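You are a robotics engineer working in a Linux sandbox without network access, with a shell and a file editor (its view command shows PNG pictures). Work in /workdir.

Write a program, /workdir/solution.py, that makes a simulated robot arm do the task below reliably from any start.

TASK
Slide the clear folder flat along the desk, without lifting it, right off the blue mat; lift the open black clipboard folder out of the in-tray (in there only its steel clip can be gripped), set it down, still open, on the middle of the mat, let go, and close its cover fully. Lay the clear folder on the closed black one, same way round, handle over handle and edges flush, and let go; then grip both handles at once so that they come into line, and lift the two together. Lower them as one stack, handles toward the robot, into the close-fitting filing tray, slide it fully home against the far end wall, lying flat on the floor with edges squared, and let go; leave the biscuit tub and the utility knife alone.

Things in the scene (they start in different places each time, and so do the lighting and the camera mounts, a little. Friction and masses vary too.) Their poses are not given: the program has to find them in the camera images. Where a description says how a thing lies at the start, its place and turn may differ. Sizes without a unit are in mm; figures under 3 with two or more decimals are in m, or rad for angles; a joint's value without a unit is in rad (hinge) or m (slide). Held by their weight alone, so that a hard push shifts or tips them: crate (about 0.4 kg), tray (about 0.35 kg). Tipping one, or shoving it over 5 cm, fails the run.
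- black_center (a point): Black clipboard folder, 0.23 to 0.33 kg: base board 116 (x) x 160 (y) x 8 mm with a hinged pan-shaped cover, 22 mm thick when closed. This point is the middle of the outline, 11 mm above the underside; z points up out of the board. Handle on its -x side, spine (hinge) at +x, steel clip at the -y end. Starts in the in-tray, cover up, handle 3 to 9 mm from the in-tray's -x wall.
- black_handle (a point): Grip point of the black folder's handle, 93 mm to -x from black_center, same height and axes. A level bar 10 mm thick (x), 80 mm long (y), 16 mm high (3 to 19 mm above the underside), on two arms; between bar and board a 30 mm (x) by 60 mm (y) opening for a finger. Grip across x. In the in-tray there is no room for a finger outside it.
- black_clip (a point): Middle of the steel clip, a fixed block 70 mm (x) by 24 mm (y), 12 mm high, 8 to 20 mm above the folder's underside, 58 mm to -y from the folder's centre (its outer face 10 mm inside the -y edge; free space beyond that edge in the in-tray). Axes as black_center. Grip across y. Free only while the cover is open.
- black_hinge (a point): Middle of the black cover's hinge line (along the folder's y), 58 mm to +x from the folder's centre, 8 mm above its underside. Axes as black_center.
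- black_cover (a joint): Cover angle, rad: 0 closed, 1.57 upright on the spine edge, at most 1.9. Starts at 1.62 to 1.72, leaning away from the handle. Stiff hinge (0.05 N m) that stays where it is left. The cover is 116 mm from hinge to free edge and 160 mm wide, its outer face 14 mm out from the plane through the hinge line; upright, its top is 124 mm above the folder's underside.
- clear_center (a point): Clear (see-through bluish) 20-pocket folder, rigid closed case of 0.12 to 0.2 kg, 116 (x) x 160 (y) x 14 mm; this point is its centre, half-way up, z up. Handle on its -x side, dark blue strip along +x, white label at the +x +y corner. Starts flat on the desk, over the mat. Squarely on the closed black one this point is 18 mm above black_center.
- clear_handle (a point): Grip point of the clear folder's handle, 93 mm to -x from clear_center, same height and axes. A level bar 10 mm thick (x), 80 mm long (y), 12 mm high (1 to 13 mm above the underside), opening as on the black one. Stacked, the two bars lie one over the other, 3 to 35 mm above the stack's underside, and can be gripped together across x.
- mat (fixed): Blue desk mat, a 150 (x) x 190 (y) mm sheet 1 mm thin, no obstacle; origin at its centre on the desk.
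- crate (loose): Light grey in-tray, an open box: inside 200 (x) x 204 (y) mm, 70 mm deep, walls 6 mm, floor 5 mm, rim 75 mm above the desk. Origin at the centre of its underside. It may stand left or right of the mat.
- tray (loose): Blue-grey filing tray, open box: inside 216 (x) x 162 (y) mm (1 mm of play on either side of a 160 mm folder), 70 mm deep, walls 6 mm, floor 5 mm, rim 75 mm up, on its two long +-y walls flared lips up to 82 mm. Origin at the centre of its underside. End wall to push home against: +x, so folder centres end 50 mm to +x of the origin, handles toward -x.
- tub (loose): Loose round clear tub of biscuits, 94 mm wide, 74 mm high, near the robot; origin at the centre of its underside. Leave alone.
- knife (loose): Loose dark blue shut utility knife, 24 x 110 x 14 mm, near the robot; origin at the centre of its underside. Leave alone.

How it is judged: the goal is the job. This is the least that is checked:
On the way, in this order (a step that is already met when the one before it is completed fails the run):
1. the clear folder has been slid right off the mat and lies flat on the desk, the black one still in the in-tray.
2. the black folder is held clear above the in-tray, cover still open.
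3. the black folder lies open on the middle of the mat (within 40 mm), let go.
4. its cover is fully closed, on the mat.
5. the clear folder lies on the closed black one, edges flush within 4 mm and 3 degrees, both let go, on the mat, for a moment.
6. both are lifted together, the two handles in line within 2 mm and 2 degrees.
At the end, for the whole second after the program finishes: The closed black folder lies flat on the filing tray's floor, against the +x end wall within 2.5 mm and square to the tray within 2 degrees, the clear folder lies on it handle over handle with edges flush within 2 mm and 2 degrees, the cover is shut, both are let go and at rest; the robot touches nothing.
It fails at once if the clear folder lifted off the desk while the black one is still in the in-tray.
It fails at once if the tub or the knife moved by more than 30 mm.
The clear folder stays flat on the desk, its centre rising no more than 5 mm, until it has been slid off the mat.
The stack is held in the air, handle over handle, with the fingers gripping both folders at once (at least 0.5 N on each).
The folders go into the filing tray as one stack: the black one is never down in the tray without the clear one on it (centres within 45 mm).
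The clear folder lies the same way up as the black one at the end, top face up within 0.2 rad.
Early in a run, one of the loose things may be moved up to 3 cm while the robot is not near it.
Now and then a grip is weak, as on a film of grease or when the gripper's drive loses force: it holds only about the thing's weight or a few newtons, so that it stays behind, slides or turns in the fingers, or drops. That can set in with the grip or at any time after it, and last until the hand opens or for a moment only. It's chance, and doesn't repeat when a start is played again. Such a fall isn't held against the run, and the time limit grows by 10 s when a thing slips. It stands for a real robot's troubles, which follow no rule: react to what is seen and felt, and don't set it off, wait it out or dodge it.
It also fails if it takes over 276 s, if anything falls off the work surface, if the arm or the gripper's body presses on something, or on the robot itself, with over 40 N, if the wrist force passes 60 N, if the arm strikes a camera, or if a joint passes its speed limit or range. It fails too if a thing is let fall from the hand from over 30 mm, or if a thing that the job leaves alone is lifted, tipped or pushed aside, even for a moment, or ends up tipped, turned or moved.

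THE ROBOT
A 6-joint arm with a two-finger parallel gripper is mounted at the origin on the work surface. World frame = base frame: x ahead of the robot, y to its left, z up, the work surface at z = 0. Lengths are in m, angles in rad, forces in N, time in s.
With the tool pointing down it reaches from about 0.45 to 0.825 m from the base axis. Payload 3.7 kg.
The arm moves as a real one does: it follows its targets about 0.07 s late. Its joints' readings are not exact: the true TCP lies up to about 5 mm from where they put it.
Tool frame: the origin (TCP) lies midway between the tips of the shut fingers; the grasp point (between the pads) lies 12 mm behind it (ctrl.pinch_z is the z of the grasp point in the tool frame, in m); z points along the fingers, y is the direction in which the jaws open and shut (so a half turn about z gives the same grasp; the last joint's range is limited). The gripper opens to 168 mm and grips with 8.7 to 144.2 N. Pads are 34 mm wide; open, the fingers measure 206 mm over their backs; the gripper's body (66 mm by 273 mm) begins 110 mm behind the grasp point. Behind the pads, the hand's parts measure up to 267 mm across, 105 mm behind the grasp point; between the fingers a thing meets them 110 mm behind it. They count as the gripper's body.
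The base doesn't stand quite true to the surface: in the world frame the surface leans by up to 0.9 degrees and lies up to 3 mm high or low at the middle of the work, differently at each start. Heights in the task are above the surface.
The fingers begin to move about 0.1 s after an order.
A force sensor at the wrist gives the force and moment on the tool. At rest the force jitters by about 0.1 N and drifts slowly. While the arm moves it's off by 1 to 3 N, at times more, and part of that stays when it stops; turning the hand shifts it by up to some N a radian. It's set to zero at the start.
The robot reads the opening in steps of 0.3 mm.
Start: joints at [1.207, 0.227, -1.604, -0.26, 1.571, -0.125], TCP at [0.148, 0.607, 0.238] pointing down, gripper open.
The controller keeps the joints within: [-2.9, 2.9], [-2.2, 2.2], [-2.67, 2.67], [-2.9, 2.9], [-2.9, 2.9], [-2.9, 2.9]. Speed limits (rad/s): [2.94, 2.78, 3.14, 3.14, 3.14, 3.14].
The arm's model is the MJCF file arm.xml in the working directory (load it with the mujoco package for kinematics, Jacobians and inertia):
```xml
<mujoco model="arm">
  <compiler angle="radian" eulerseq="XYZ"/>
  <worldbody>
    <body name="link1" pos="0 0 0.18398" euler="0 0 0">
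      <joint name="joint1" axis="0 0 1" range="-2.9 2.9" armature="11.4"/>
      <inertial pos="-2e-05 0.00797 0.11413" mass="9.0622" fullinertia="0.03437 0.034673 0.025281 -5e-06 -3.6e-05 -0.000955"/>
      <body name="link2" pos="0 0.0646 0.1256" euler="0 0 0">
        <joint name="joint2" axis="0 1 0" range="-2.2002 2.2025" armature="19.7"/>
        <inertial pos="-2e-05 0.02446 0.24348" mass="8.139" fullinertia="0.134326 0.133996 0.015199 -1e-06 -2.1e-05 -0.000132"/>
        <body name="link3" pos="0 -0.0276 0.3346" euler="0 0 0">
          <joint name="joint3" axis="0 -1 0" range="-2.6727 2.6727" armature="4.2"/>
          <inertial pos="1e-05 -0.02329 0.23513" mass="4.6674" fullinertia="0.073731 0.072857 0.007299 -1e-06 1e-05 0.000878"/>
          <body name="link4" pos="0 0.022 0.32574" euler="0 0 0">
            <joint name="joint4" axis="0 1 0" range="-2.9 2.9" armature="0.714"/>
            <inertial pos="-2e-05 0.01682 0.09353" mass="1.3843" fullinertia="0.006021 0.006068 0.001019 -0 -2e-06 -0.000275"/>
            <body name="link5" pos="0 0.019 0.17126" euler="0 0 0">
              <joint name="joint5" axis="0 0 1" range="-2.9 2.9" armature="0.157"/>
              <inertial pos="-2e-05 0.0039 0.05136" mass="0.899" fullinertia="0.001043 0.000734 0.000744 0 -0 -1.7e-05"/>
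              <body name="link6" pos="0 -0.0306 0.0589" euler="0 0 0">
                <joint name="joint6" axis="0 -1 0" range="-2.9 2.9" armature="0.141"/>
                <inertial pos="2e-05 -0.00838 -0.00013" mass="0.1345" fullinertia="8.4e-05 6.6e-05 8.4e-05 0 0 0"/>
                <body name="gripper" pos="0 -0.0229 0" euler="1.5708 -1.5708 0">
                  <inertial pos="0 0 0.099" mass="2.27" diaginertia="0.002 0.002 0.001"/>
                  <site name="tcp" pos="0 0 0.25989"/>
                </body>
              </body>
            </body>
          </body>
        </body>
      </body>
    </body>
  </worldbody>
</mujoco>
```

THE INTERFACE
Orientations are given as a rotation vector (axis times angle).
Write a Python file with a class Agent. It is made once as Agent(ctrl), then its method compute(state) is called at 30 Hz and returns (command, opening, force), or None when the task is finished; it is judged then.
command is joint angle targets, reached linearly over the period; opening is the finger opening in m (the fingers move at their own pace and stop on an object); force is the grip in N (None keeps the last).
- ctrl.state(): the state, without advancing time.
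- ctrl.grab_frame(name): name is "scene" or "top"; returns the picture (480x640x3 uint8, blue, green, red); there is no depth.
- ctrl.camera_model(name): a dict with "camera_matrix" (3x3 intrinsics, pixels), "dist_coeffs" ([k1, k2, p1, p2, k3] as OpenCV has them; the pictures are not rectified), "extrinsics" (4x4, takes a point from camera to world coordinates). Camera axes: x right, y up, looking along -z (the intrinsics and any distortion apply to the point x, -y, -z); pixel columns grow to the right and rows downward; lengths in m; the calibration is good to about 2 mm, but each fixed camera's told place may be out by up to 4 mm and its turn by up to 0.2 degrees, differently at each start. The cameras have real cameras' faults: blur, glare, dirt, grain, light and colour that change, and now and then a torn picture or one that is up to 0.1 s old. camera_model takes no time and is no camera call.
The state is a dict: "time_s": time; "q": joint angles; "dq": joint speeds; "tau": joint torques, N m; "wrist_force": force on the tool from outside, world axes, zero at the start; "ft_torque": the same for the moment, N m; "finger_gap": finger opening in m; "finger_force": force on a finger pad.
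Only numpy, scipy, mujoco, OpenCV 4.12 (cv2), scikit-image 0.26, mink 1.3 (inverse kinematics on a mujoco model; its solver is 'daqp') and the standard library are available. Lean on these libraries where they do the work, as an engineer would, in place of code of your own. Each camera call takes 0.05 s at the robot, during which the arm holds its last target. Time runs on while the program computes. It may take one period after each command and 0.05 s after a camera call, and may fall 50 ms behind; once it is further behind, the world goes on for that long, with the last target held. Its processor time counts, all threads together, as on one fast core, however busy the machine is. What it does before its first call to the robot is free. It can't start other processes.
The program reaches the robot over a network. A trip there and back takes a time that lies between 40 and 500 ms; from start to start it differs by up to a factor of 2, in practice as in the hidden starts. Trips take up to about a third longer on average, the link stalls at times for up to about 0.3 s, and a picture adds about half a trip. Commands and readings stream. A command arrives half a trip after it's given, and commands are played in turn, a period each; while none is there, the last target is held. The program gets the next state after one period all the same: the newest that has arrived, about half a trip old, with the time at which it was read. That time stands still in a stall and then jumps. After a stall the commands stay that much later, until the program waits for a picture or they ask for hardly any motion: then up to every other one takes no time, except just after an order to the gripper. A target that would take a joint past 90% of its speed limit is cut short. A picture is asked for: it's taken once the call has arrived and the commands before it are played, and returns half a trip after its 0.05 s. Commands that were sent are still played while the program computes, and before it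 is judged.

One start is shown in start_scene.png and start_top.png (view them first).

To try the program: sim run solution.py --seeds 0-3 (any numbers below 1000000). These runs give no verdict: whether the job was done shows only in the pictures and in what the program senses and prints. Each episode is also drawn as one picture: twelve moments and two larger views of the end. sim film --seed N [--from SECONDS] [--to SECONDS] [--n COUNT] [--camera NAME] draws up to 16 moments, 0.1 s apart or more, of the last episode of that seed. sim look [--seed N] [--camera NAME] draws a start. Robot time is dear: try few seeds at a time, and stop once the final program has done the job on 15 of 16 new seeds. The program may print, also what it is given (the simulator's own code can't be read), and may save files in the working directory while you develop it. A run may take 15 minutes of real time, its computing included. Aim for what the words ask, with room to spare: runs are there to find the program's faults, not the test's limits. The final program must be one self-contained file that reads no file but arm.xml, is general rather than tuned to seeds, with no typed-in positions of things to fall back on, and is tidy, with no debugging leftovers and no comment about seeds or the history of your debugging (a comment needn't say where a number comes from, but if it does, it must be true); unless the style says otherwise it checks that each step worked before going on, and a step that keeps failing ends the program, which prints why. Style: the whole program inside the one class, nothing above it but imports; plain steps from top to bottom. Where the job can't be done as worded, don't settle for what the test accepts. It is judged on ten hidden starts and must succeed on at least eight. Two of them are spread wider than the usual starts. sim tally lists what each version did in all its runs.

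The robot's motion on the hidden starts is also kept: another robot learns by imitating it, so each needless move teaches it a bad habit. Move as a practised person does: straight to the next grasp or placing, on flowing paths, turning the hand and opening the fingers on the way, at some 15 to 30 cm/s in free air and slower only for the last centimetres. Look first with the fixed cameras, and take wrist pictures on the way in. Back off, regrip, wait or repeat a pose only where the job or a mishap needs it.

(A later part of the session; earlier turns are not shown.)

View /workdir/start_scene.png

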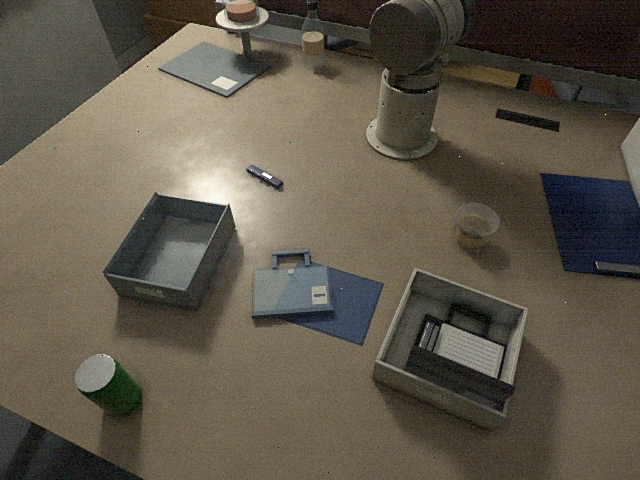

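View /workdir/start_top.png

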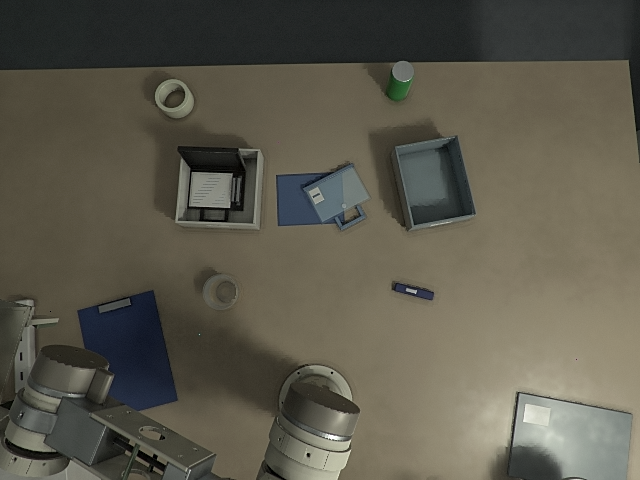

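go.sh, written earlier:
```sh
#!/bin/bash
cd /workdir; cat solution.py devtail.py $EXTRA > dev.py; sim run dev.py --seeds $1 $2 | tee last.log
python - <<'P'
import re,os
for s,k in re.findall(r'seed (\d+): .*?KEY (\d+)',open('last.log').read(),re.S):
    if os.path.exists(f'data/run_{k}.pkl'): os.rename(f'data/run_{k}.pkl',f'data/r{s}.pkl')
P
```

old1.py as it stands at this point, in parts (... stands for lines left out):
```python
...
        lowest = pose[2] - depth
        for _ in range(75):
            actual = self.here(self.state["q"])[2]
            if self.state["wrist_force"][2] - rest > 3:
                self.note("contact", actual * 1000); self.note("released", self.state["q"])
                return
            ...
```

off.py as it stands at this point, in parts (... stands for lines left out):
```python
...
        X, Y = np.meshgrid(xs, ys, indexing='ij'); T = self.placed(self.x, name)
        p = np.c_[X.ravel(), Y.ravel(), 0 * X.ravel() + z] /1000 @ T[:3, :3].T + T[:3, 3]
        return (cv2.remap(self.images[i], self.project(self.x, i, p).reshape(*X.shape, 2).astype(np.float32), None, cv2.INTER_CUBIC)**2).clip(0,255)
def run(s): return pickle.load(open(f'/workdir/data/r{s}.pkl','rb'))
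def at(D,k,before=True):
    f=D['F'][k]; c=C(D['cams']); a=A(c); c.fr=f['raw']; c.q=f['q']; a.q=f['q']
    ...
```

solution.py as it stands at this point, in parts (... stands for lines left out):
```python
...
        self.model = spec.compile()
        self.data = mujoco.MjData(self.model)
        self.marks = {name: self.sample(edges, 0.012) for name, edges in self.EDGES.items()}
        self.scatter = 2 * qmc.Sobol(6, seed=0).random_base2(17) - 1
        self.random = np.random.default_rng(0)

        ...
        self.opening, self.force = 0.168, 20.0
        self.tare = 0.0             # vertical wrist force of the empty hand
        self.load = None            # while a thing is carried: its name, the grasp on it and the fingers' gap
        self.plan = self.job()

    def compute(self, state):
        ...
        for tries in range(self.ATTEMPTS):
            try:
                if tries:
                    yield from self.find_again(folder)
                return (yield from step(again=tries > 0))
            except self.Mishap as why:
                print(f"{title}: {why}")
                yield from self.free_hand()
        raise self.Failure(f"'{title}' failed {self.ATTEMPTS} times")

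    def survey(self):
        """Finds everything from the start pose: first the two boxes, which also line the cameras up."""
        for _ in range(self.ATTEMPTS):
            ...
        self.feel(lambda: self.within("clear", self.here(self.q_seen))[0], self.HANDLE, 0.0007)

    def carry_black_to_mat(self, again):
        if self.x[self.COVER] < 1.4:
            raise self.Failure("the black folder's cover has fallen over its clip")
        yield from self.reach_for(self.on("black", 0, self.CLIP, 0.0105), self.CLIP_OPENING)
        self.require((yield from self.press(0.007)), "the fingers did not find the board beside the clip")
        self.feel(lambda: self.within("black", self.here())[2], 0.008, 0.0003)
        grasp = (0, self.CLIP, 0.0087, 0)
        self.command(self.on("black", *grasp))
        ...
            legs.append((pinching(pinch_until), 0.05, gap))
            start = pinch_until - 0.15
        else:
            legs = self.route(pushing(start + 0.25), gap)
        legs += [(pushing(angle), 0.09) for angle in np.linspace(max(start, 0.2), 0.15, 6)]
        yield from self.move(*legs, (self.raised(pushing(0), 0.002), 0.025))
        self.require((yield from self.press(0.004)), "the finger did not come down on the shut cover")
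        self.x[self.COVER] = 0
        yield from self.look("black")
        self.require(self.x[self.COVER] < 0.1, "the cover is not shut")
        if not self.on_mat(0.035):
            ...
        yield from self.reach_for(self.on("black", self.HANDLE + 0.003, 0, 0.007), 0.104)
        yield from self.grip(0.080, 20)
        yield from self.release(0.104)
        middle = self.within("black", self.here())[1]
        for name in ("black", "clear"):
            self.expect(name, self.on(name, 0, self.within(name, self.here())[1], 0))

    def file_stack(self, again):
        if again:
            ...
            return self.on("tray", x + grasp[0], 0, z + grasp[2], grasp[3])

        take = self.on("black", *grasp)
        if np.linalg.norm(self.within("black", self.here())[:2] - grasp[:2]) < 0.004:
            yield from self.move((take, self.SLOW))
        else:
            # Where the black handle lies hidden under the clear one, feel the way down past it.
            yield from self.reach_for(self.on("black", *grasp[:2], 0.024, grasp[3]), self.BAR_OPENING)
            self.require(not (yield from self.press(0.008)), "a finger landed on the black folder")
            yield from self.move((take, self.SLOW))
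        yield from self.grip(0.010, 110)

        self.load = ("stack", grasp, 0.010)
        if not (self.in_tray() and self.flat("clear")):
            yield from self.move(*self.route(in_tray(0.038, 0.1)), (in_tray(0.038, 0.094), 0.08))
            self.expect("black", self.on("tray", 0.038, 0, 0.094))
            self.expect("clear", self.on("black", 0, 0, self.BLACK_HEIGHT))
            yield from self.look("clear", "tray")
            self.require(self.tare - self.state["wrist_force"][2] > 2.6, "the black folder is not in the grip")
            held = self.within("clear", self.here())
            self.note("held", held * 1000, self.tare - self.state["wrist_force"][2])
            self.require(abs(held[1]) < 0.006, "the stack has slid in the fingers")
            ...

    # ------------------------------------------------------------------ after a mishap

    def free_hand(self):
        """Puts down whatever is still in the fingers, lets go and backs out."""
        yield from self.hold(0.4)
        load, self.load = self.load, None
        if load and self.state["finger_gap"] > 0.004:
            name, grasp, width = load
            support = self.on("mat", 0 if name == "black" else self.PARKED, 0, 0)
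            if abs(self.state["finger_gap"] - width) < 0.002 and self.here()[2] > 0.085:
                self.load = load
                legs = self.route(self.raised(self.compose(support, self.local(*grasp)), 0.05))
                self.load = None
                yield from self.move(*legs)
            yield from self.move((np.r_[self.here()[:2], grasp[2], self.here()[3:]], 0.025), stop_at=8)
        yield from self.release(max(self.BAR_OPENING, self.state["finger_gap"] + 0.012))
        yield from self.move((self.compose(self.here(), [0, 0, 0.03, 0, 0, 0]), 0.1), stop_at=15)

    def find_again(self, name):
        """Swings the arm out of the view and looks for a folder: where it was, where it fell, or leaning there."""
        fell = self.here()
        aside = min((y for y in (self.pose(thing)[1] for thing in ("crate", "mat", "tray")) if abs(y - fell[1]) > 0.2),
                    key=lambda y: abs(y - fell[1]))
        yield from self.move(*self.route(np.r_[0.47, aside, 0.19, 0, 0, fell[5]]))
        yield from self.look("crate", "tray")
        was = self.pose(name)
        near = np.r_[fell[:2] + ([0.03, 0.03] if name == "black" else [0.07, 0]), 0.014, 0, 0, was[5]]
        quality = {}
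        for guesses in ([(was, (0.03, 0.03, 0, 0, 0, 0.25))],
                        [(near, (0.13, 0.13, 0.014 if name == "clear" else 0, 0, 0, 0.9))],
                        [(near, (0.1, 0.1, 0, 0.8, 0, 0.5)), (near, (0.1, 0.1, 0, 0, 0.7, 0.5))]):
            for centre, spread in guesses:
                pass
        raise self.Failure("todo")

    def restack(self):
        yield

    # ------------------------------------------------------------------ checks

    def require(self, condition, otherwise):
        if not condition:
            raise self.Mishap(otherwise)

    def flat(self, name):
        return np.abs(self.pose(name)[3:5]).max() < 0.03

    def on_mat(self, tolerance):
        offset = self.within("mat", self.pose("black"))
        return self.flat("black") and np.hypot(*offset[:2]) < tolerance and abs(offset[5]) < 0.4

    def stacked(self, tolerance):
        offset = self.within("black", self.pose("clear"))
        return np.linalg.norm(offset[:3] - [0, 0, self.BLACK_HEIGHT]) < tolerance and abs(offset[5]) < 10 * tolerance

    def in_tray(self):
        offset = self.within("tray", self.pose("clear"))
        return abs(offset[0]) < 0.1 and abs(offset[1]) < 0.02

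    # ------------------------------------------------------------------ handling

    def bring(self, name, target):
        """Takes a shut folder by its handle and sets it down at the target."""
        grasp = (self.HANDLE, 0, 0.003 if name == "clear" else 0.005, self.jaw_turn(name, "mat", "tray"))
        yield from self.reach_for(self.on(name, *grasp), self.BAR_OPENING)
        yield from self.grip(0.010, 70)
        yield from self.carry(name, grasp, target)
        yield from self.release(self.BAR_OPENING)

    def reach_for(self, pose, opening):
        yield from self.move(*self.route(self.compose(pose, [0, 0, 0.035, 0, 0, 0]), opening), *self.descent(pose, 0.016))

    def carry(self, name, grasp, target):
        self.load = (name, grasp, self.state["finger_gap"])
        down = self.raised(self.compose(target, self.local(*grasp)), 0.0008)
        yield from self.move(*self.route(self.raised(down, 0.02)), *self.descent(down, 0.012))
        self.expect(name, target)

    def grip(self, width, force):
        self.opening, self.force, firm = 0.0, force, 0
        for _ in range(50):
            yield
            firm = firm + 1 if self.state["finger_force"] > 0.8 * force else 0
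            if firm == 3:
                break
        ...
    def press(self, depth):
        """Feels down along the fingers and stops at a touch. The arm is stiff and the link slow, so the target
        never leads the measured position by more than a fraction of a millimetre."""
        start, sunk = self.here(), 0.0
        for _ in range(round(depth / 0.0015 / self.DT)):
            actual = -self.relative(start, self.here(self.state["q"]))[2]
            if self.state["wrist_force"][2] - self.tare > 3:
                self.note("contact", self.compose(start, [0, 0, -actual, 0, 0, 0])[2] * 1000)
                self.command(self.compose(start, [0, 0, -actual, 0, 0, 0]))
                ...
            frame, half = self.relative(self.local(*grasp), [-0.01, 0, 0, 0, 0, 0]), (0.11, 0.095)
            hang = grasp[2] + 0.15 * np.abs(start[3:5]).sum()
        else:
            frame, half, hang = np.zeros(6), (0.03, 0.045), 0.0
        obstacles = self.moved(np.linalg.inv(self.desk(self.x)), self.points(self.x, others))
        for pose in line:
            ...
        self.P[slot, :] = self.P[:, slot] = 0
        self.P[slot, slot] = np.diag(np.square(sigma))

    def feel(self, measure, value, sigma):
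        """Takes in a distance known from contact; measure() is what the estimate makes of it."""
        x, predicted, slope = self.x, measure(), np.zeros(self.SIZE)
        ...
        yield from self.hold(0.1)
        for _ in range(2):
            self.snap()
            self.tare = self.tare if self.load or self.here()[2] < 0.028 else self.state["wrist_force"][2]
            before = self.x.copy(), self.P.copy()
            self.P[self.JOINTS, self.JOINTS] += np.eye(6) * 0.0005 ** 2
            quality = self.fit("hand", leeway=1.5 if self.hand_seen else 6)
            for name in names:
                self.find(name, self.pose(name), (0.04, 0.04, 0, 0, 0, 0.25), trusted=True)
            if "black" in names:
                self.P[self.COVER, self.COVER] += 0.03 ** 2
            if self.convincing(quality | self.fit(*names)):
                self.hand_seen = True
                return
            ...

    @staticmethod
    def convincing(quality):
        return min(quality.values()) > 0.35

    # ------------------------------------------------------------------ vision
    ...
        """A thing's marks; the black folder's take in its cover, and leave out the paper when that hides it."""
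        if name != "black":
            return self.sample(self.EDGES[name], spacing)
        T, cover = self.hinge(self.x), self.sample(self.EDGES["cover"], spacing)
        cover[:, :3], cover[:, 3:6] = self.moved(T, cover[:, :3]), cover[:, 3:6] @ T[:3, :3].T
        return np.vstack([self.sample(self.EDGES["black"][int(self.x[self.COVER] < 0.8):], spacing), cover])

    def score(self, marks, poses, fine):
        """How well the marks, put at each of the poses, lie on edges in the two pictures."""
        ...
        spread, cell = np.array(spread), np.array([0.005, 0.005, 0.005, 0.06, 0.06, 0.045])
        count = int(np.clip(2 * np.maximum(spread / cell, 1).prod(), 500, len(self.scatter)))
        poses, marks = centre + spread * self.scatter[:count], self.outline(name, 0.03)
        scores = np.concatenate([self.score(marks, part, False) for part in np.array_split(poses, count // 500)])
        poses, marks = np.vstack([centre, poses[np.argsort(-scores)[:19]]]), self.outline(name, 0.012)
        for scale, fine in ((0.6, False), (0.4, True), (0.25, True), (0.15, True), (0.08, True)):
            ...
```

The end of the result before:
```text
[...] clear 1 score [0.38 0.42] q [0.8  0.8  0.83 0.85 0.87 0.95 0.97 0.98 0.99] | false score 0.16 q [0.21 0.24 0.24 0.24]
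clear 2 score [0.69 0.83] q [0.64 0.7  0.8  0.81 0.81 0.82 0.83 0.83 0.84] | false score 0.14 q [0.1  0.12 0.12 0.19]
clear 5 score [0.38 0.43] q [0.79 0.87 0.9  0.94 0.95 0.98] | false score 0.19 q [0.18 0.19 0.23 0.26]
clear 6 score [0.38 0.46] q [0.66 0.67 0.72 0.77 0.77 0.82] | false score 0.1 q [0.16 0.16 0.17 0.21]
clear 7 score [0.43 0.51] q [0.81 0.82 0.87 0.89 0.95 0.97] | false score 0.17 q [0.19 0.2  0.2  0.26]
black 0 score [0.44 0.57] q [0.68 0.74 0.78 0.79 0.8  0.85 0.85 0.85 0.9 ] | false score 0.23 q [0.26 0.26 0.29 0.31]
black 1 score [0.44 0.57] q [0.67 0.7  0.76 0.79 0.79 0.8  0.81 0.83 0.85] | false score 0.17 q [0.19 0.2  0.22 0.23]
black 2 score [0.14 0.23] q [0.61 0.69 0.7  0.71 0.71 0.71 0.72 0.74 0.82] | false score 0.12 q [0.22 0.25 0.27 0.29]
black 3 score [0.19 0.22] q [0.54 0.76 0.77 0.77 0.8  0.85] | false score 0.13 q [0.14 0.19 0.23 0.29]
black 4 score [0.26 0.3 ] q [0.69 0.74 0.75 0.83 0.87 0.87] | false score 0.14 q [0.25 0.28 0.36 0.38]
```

```bash
cd /workdir; python - <<'E'
s=open('solution.py').read()
def rep(a,b,n=1):
    global s
    assert s.count(a)>=1,a
    s=s.replace(a,b)
def between(a,b,new):
    global s
    i=s.index(a); j=s.index(b,i); s=s[:i]+new+s[j:]
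rep('''                if tries:
                    yield from self.find_again(folder)
''','''                if tries:
                    yield from self.free_hand()
                    yield from self.find_again(folder)
''')
rep('''                print(f"{title}: {why}")
                yield from self.free_hand()
''','''                print(f"{title}: {why}")
                self.trouble = self.here(self.state["q"])
''')
rep('''        self.plan = self.job()''','''        self.trouble = None         # the hand's pose at the last mishap
        self.plan = self.job()''')
rep('''        if self.x[self.COVER] < 1.4:
            raise self.Failure("the black folder's cover has fallen over its clip")
''','''        if self.x[self.COVER] < 1.4:
            raise self.Failure("the black folder's cover has fallen over its clip")
        if again and self.on_mat(0.02):
            return
''')
rep('legs = self.route(pushing(start + 0.25), gap)','legs = self.route(pushing(start + 0.2), gap)')
rep('''        middle = self.within("black", self.here())[1]
        for name in ("black", "clear"):
            self.expect(name, self.on(name, 0, self.within(name, self.here())[1], 0))
''','''        self.expect("clear", self.on("black", self.within("black", self.pose("clear"))[0], 0, self.BLACK_HEIGHT))
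''')
rep('''        if np.linalg.norm(self.within("black", self.here())[:2] - grasp[:2]) < 0.004:
            yield from self.move((take, self.SLOW))
        else:
''','''        if np.any(np.abs(self.relative(take, self.here())[[0, 1, 5]]) > (0.004, 0.004, 0.1)):
''')
rep('''"a finger landed on the black folder")
            yield from self.move((take, self.SLOW))''','''"a finger landed on the black folder")
        yield from self.move((take, self.SLOW))''')
between('''            self.expect("black", self.on("tray", 0.038, 0, 0.094))''','''            held = self.within''','''            self.expect("clear", self.on("tray", 0.038, 0, 0.094 + self.BLACK_HEIGHT))
            yield from self.look("clear", "tray")
            if self.tare - self.state["wrist_force"][2] < 2.5:
                self.load = ("clear", *self.load[1:])
                raise self.Mishap("the black folder is not in the grip")
''')
between('    def free_hand','    # ------------------------------------------------------------------ checks','''    def free_hand(self):
        """Puts down whatever is still in the fingers, lets go and backs out."""
        yield from self.hold(0.4)
        if self.load and self.state["finger_gap"] > 0.004:
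            name, grasp, width = self.load
            if abs(self.state["finger_gap"] - width) < 0.002:
                support = self.on("mat", self.PARKED if name == "clear" else 0, 0, 0)
                yield from self.move(*self.route(self.raised(self.compose(support, self.local(*grasp)), 0.04)))
                self.trouble = self.here() if name != "clear" else self.trouble
            self.load = None
            yield from self.move((np.r_[self.here()[:2], grasp[2] + 0.001, self.here()[3:]], 0.025), stop_at=8)
        yield from self.release(max(self.BAR_OPENING, self.state["finger_gap"] + 0.012))
        yield from self.move((self.compose(self.here(), [0, 0, 0.03, 0, 0, 0]), 0.1), stop_at=15)

    def find_again(self, name):
        """Swings the arm out of the view and looks for a folder: where it was, flat along its way, or leaning."""
        aside = next(y for y in (self.pose(thing)[1] for thing in ("crate", "mat", "tray", "crate"))
                     if abs(y - self.trouble[1]) > 0.2)
        yield from self.move(*self.route(np.r_[0.48, aside, 0.19, 0, 0, self.here()[5]]))
        yield from self.look("crate", "tray")

        was, level = self.pose(name), 0.014 if name == "clear" else 0.0025
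        fell = np.r_[self.trouble[:2] + ((0.06, 0) if name == "clear" else (0.02, 0.03)), level, 0, 0, 0]
        way = np.r_[(fell[:2] + self.pose("mat")[:2]) / 2 + (0.04, 0), level, 0, 0, 0]
        before, best = (self.x.copy(), self.P.copy()), (0, 0, None, None)
        for centre, spread in ((was, (0.03, 0.03, 0, 0, 0, 0.25)), (way, (0.18, 0.26, level, 0, 0, 1.2)),
                               (fell, (0.09, 0.11, level, 0.9, 0, 0.6)), (fell, (0.1, 0.09, level, 0, 0.8, 0.6))):
            self.x, self.P = before[0].copy(), before[1].copy()
            match = self.find(name, centre, spread)
            quality = self.settle(name)
            self.note("try", name, match, quality, self.pose(name) * 1000)
            best = max(best, (match * quality, quality, self.x, self.P), key=lambda result: result[0])
            if quality > 0.7 and self.flat(name):
                break
        _, quality, self.x, self.P = best
        if quality < 0.45 or np.abs(self.pose(name)[3:5]).max() > 0.9:
            raise self.Failure(f"the {name} folder does not lie where it can be seen and taken up again")

    def settle(self, name):
        """Fits a folder that may lean and whose cover may have swung; if it is flat, it lies on a known level."""
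        if name == "black":
            angles, matches = np.linspace(0, 1.9, 39), []
            for self.x[self.COVER] in angles:
                matches.append(self.score(self.cover_marks(0.012), self.pose(name)[None], True)[0])
            self.expect_cover(angles[np.argmax(matches)], 0.05)
        for _ in range(2):
            self.expect(name, self.pose(name), self.LEANING)
            quality = self.fit(name)[name]
        pose = self.pose(name)
        levels = np.add.outer([0, self.FLOOR], [0, self.BLACK_HEIGHT] if name == "clear" else [0]).ravel()
        level = levels[np.abs(levels - pose[2]).argmin()]
        if self.flat(name) and abs(level - pose[2]) < 0.005:
            self.expect(name, np.r_[pose[:2], level, 0, 0, pose[5]])
            quality = self.fit(name)[name]
        return quality

    def restack(self):
        """Squares a stack that has kept together; otherwise takes it apart and builds it anew on the mat."""
        if self.stacked(0.007) or self.in_tray():
            self.expect("black", self.on("clear", 0, 0, -self.BLACK_HEIGHT))
            if self.flat("clear"):
                yield from self.square_stack()
            return
        parked = self.on("mat", self.PARKED, 0, 0)
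        if np.linalg.norm(self.pose("clear")[:3] - parked[:3]) > 0.015:
            yield from self.bring("clear", parked)
        yield from self.find_again("black")
        if not self.on_mat(0.025):
            yield from self.bring("black", self.pose("mat"))
            yield from self.look("black", "clear")
        if self.x[self.COVER] > 0.1:
            yield from self.close_cover(again=True)
        yield from self.lay_clear_on_black(again=False)

''')
rep('max() < 0.03\n','max() < 0.05\n')
rep('''        for _ in range(50):
            yield
''','''        for tick in range(50):
            yield
            if tick == 2:
                self.tare = self.state["wrist_force"][2]
''')
rep('''        start, sunk = self.here(), 0.0
''','''        yield from self.hold(0.13)
        start, rest, sunk = self.here(), self.state["wrist_force"][2], 0.0
''')
rep('- self.tare > 3:','- rest > 3:')
rep('''            self.tare = self.tare if self.load or self.here()[2] < 0.028 else self.state["wrist_force"][2]
''','')
rep('(0.03, 0.045), 0.0','(0.042, 0.044 + (opening or self.opening) / 2), 0.0')
rep('min(quality.values()) > 0.35','all(share > (0.25 if name == "hand" else 0.42) for name, share in quality.items())')
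rep('random_base2(17)','random_base2(18)')
rep('''        T, cover = self.hinge(self.x), self.sample(self.EDGES["cover"], spacing)
        cover[:, :3], cover[:, 3:6] = self.moved(T, cover[:, :3]), cover[:, 3:6] @ T[:3, :3].T
        return np.vstack([self.sample(self.EDGES["black"][int(self.x[self.COVER] < 0.8):], spacing), cover])
''','''        board = self.EDGES["black"][int(self.x[self.COVER] < 0.8):]
        return np.vstack([self.sample(board, spacing), self.cover_marks(spacing)])

    def cover_marks(self, spacing):
        T, marks = self.hinge(self.x), self.sample(self.EDGES["cover"], spacing)
        return np.c_[self.moved(T, marks[:, :3]), marks[:, 3:6] @ T[:3, :3].T, marks[:, 6]]
''')
rep('''        scores = np.concatenate([self.score(marks, part, False)''','''        if spread[3:5].any():               # a leaning folder rests on its lowest edge
            roll, pitch = np.sin(poses[:, 3:5]).T
            poses[:, 2] += 0.08 * np.abs(roll) + np.maximum(0.058 * pitch, -0.098 * pitch)
            spread = cell
        scores = np.concatenate([self.score(marks, part, False)''')
rep('''    def feel(self''','''    def expect_cover(self, angle, sigma):
        self.x[self.COVER] = angle
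        self.P[self.COVER, :] = self.P[:, self.COVER] = 0
        self.P[self.COVER, self.COVER] = sigma ** 2

    def feel(self''')
rep('''        self.x[self.COVER] = 0
''','''        self.expect_cover(0, 0.02)
''')
rep('''            if "black" in names:
                self.P[self.COVER, self.COVER] += 0.03 ** 2
''','''            self.expect_cover(self.x[self.COVER], 0.03)
''')
open('solution.py','w').write(s)
d=open('devtail.py').read()
d=d.replace("'search')","'search','none')")
open('devtail.py','w').write(d)
E
./go.sh 3-4 | cut -c1-200
```

```text
seed 3: ran (42.75 s, 2.23 s of it while the program computed)
  peaks (forces smoothed over 0.04 s; joint_speed as a share of its limit): {'wrist_N': 21.74, 'joint_speed': 0.61}
  printed:
    KEY 76174
    0.5 fit#0 crate 0.97 [-1.1 -0.9  0.6] tray 0.98 [ 0.3  0.9 -7.5] dhand [3.  0.3 4.9] cover 1.670
    0.5 fit#1 mat 0.98 [-0.2  0.4  5.9] clear 0.79 [-0.3 -0.3 -4.2] black 0.65 [ 2.5 -1.8 -4.8] dhand [0.1 0.  0. ] cover 1.635
    5.2 fit#2 hand 0.81 dhand [ 2.2 -0.3  2.4] cover 1.635
    5.2 fit#3 clear 0.84 [-0.3 -0.5 -2.7] dhand [0. 0. 0.] cover 1.635
    6.9 grip 0.009583 20.00179946422577
    9.9 fit#5 clear 0.94 [-0.2 -0.1 -2.4] crate 0.97 [-0.1  0.5 -3.2] black 0.66 [ 0.  -2.6  1.4] tray 0.79 [-0.3  0.9  9. ] dhand [-0.1  0.  -0.1] cover 1.633
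    9.9 feel -2.1937646679648095
    14.6 contact 12.664544903802762
    14.6 feel -0.37101664337195905
    15.2 grip 0.023569 79.811350107193
    18.6 fit#7 black 0.89 [ 1.2 -0.8  5.2] clear 0.80 [  0.3   0.1 -10.6] dhand [ 0.  -0.   0.1] cover 1.629
    21.7 grip 0.013727 14.999019652605057
    25.5 contact 22.194898717558317
    26.1 fit#9 black 0.72 [-0.6 -0.9 10.2] dhand [0. 0. 0.] cover -0.003
    28.6 grip 0.009324 69.99894618988037
    31.4 fit#11 clear 0.96 [-0.7  1.2 -5.1] tray 0.88 [-0.9 -0.6  3.5] dhand [ 0. -0. -0.] cover -0.003
    33.0 grip 0.009583 109.99931305646896
    35.6 fit#13 clear 0.78 [ -0.3   0.7 -10.3] tray 0.95 [-1.1  0.9  3. ] dhand [ 0. -0.  0.] cover -0.003
    35.6 held [  -95.4     2.1   -16.     -0.6     1.2 -1573.6] 3.964965316917346
    41.2 fit#15 clear 0.88 [ 0.4 -0.2  0.2] tray 0.95 [  0.8   0.3 -10. ] dhand [-0.   0.   0.1] cover -0.003
    41.2 end [50.1 -0.3 27.  -0.1 -0.   5.2]
seed 4: ran (41.68 s, 1.97 s of it while the program computed)
  peaks (forces smoothed over 0.04 s; joint_speed as a share of its limit): {'wrist_N': 7.74, 'joint_speed': 0.62}
  printed:
    KEY 37609
    0.4 fit#0 crate 0.94 [  0.6   0.1 -17. ] tray 0.94 [0.6 1.8 2. ] dhand [-1.6  0.2 -3.7] cover 1.670
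    0.4 fit#1 mat 0.95 [ -1.    0.6 -25.7] clear 0.93 [ 0.2 -0.1 -3.3] black 0.87 [ 1.2  0.  -3.6] dhand [-0.1 -0.1  0.4] cover 1.659
    5.4 fit#2 hand 0.92 dhand [ 0.5 -0.5  0.9] cover 1.659
    5.4 fit#3 clear 0.96 [ 0.2 -0.7 -0.3] dhand [-0.  0.  0.] cover 1.659
    7.0 grip 0.009842 20.009517073631287
    9.7 fit#5 clear 0.87 [ 0.1  0.2 -3.5] crate 0.92 [ 0.3  0.6 -5.8] black 0.76 [ 0.7  0.2 -8.1] tray 0.93 [-0.2  0.4  6.7] dhand [-0.  -0.1  0.1] cover 1.655
    9.7 feel -1.5371203266736078
    13.9 contact 12.634961787910497
    13.9 feel -0.36321503349791195
    14.4 grip 0.023569 80.07409043406369
    18.0 fit#7 black 0.75 [ 1.7 -0.5 -3.3] clear 0.78 [ 0.3  0.2 -5.2] dhand [-0.  0.  0.] cover 1.652
    20.9 grip 0.013727 14.99701738357544
    24.7 contact 22.18645516185053
    25.3 fit#9 black 0.92 [-0.6 -0.1  4.4] dhand [0. 0. 0.] cover 0.004
    27.7 grip 0.009324 70.00784039497375
    30.4 fit#11 clear 0.96 [-0.2  0.2 -2.6] tray 0.94 [-0.2  0.6  4.4] dhand [-0. -0.  0.] cover 0.004
    32.0 grip 0.009583 109.99074339866638
    34.7 fit#13 clear 0.74 [-0.  -0.4 -3.8] tray 0.89 [-1.1 -0.1 -3.3] dhand [0. 0. 0.] cover 0.004
    34.7 held [  -94.1    -0.1   -16.3    -0.1     0.4 -1568.6] 3.834232639156449
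    40.2 fit#15 clear 0.81 [0.  2.1 0.2] tray 0.87 [-1.8 -0.6  6.1] dhand [-0. -0.  0.] cover 0.004
    40.2 end [49.8 -0.9 27.   0.2  0.  -8.5]
seed 3 drawn, picture: /workdir/pics/film_39_3.png
seed 4 drawn, picture: /workdir/pics/film_39_4.png
2 run
```

View /workdir/pics/film_39_3.png

```bash
cd /workdir; cat > plot.py <<'E'
import sys,pickle,numpy as np,cv2
rows=[]
for s in sys.argv[1].split(','):
    D=pickle.load(open(f'data/r{s}.pkl','rb')); L=D['L']; t=np.array([l['time_s'] for l in L]); h=np.array([l['h'] for l in L]); F=np.array([l['wrist_force'] for l in L])
    W=1700; im=np.full((460,W,3),255,np.uint8); X=t/t[-1]*(W-10)
    def pl(y,c,o,k): cv2.polylines(im,[np.c_[X,o-y*k].astype(np.int32)],False,c,1,cv2.LINE_AA)
    for k in range(0,int(t[-1]),2): x=int(k/t[-1]*(W-10)); cv2.line(im,(x,0),(x,460),(230,230,230)); cv2.putText(im,str(k),(x,455),0,.4,(0,0,0))
    pl(h[:,2],(255,0,0),170,700); pl(np.r_[0,np.linalg.norm(np.diff(h[:,:3],axis=0),axis=1)*30],(0,150,0),300,400)
    pl(F[:,2],(0,0,255),400,4); pl(np.array([l['finger_gap'] for l in L]),(150,0,150),170,700); cv2.putText(im,s,(5,20),0,.6,(0,0,0))
    rows.append(im)
cv2.imwrite('z.png',np.vstack(rows))
E
python plot.py 3,4
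```

View /workdir/z.png

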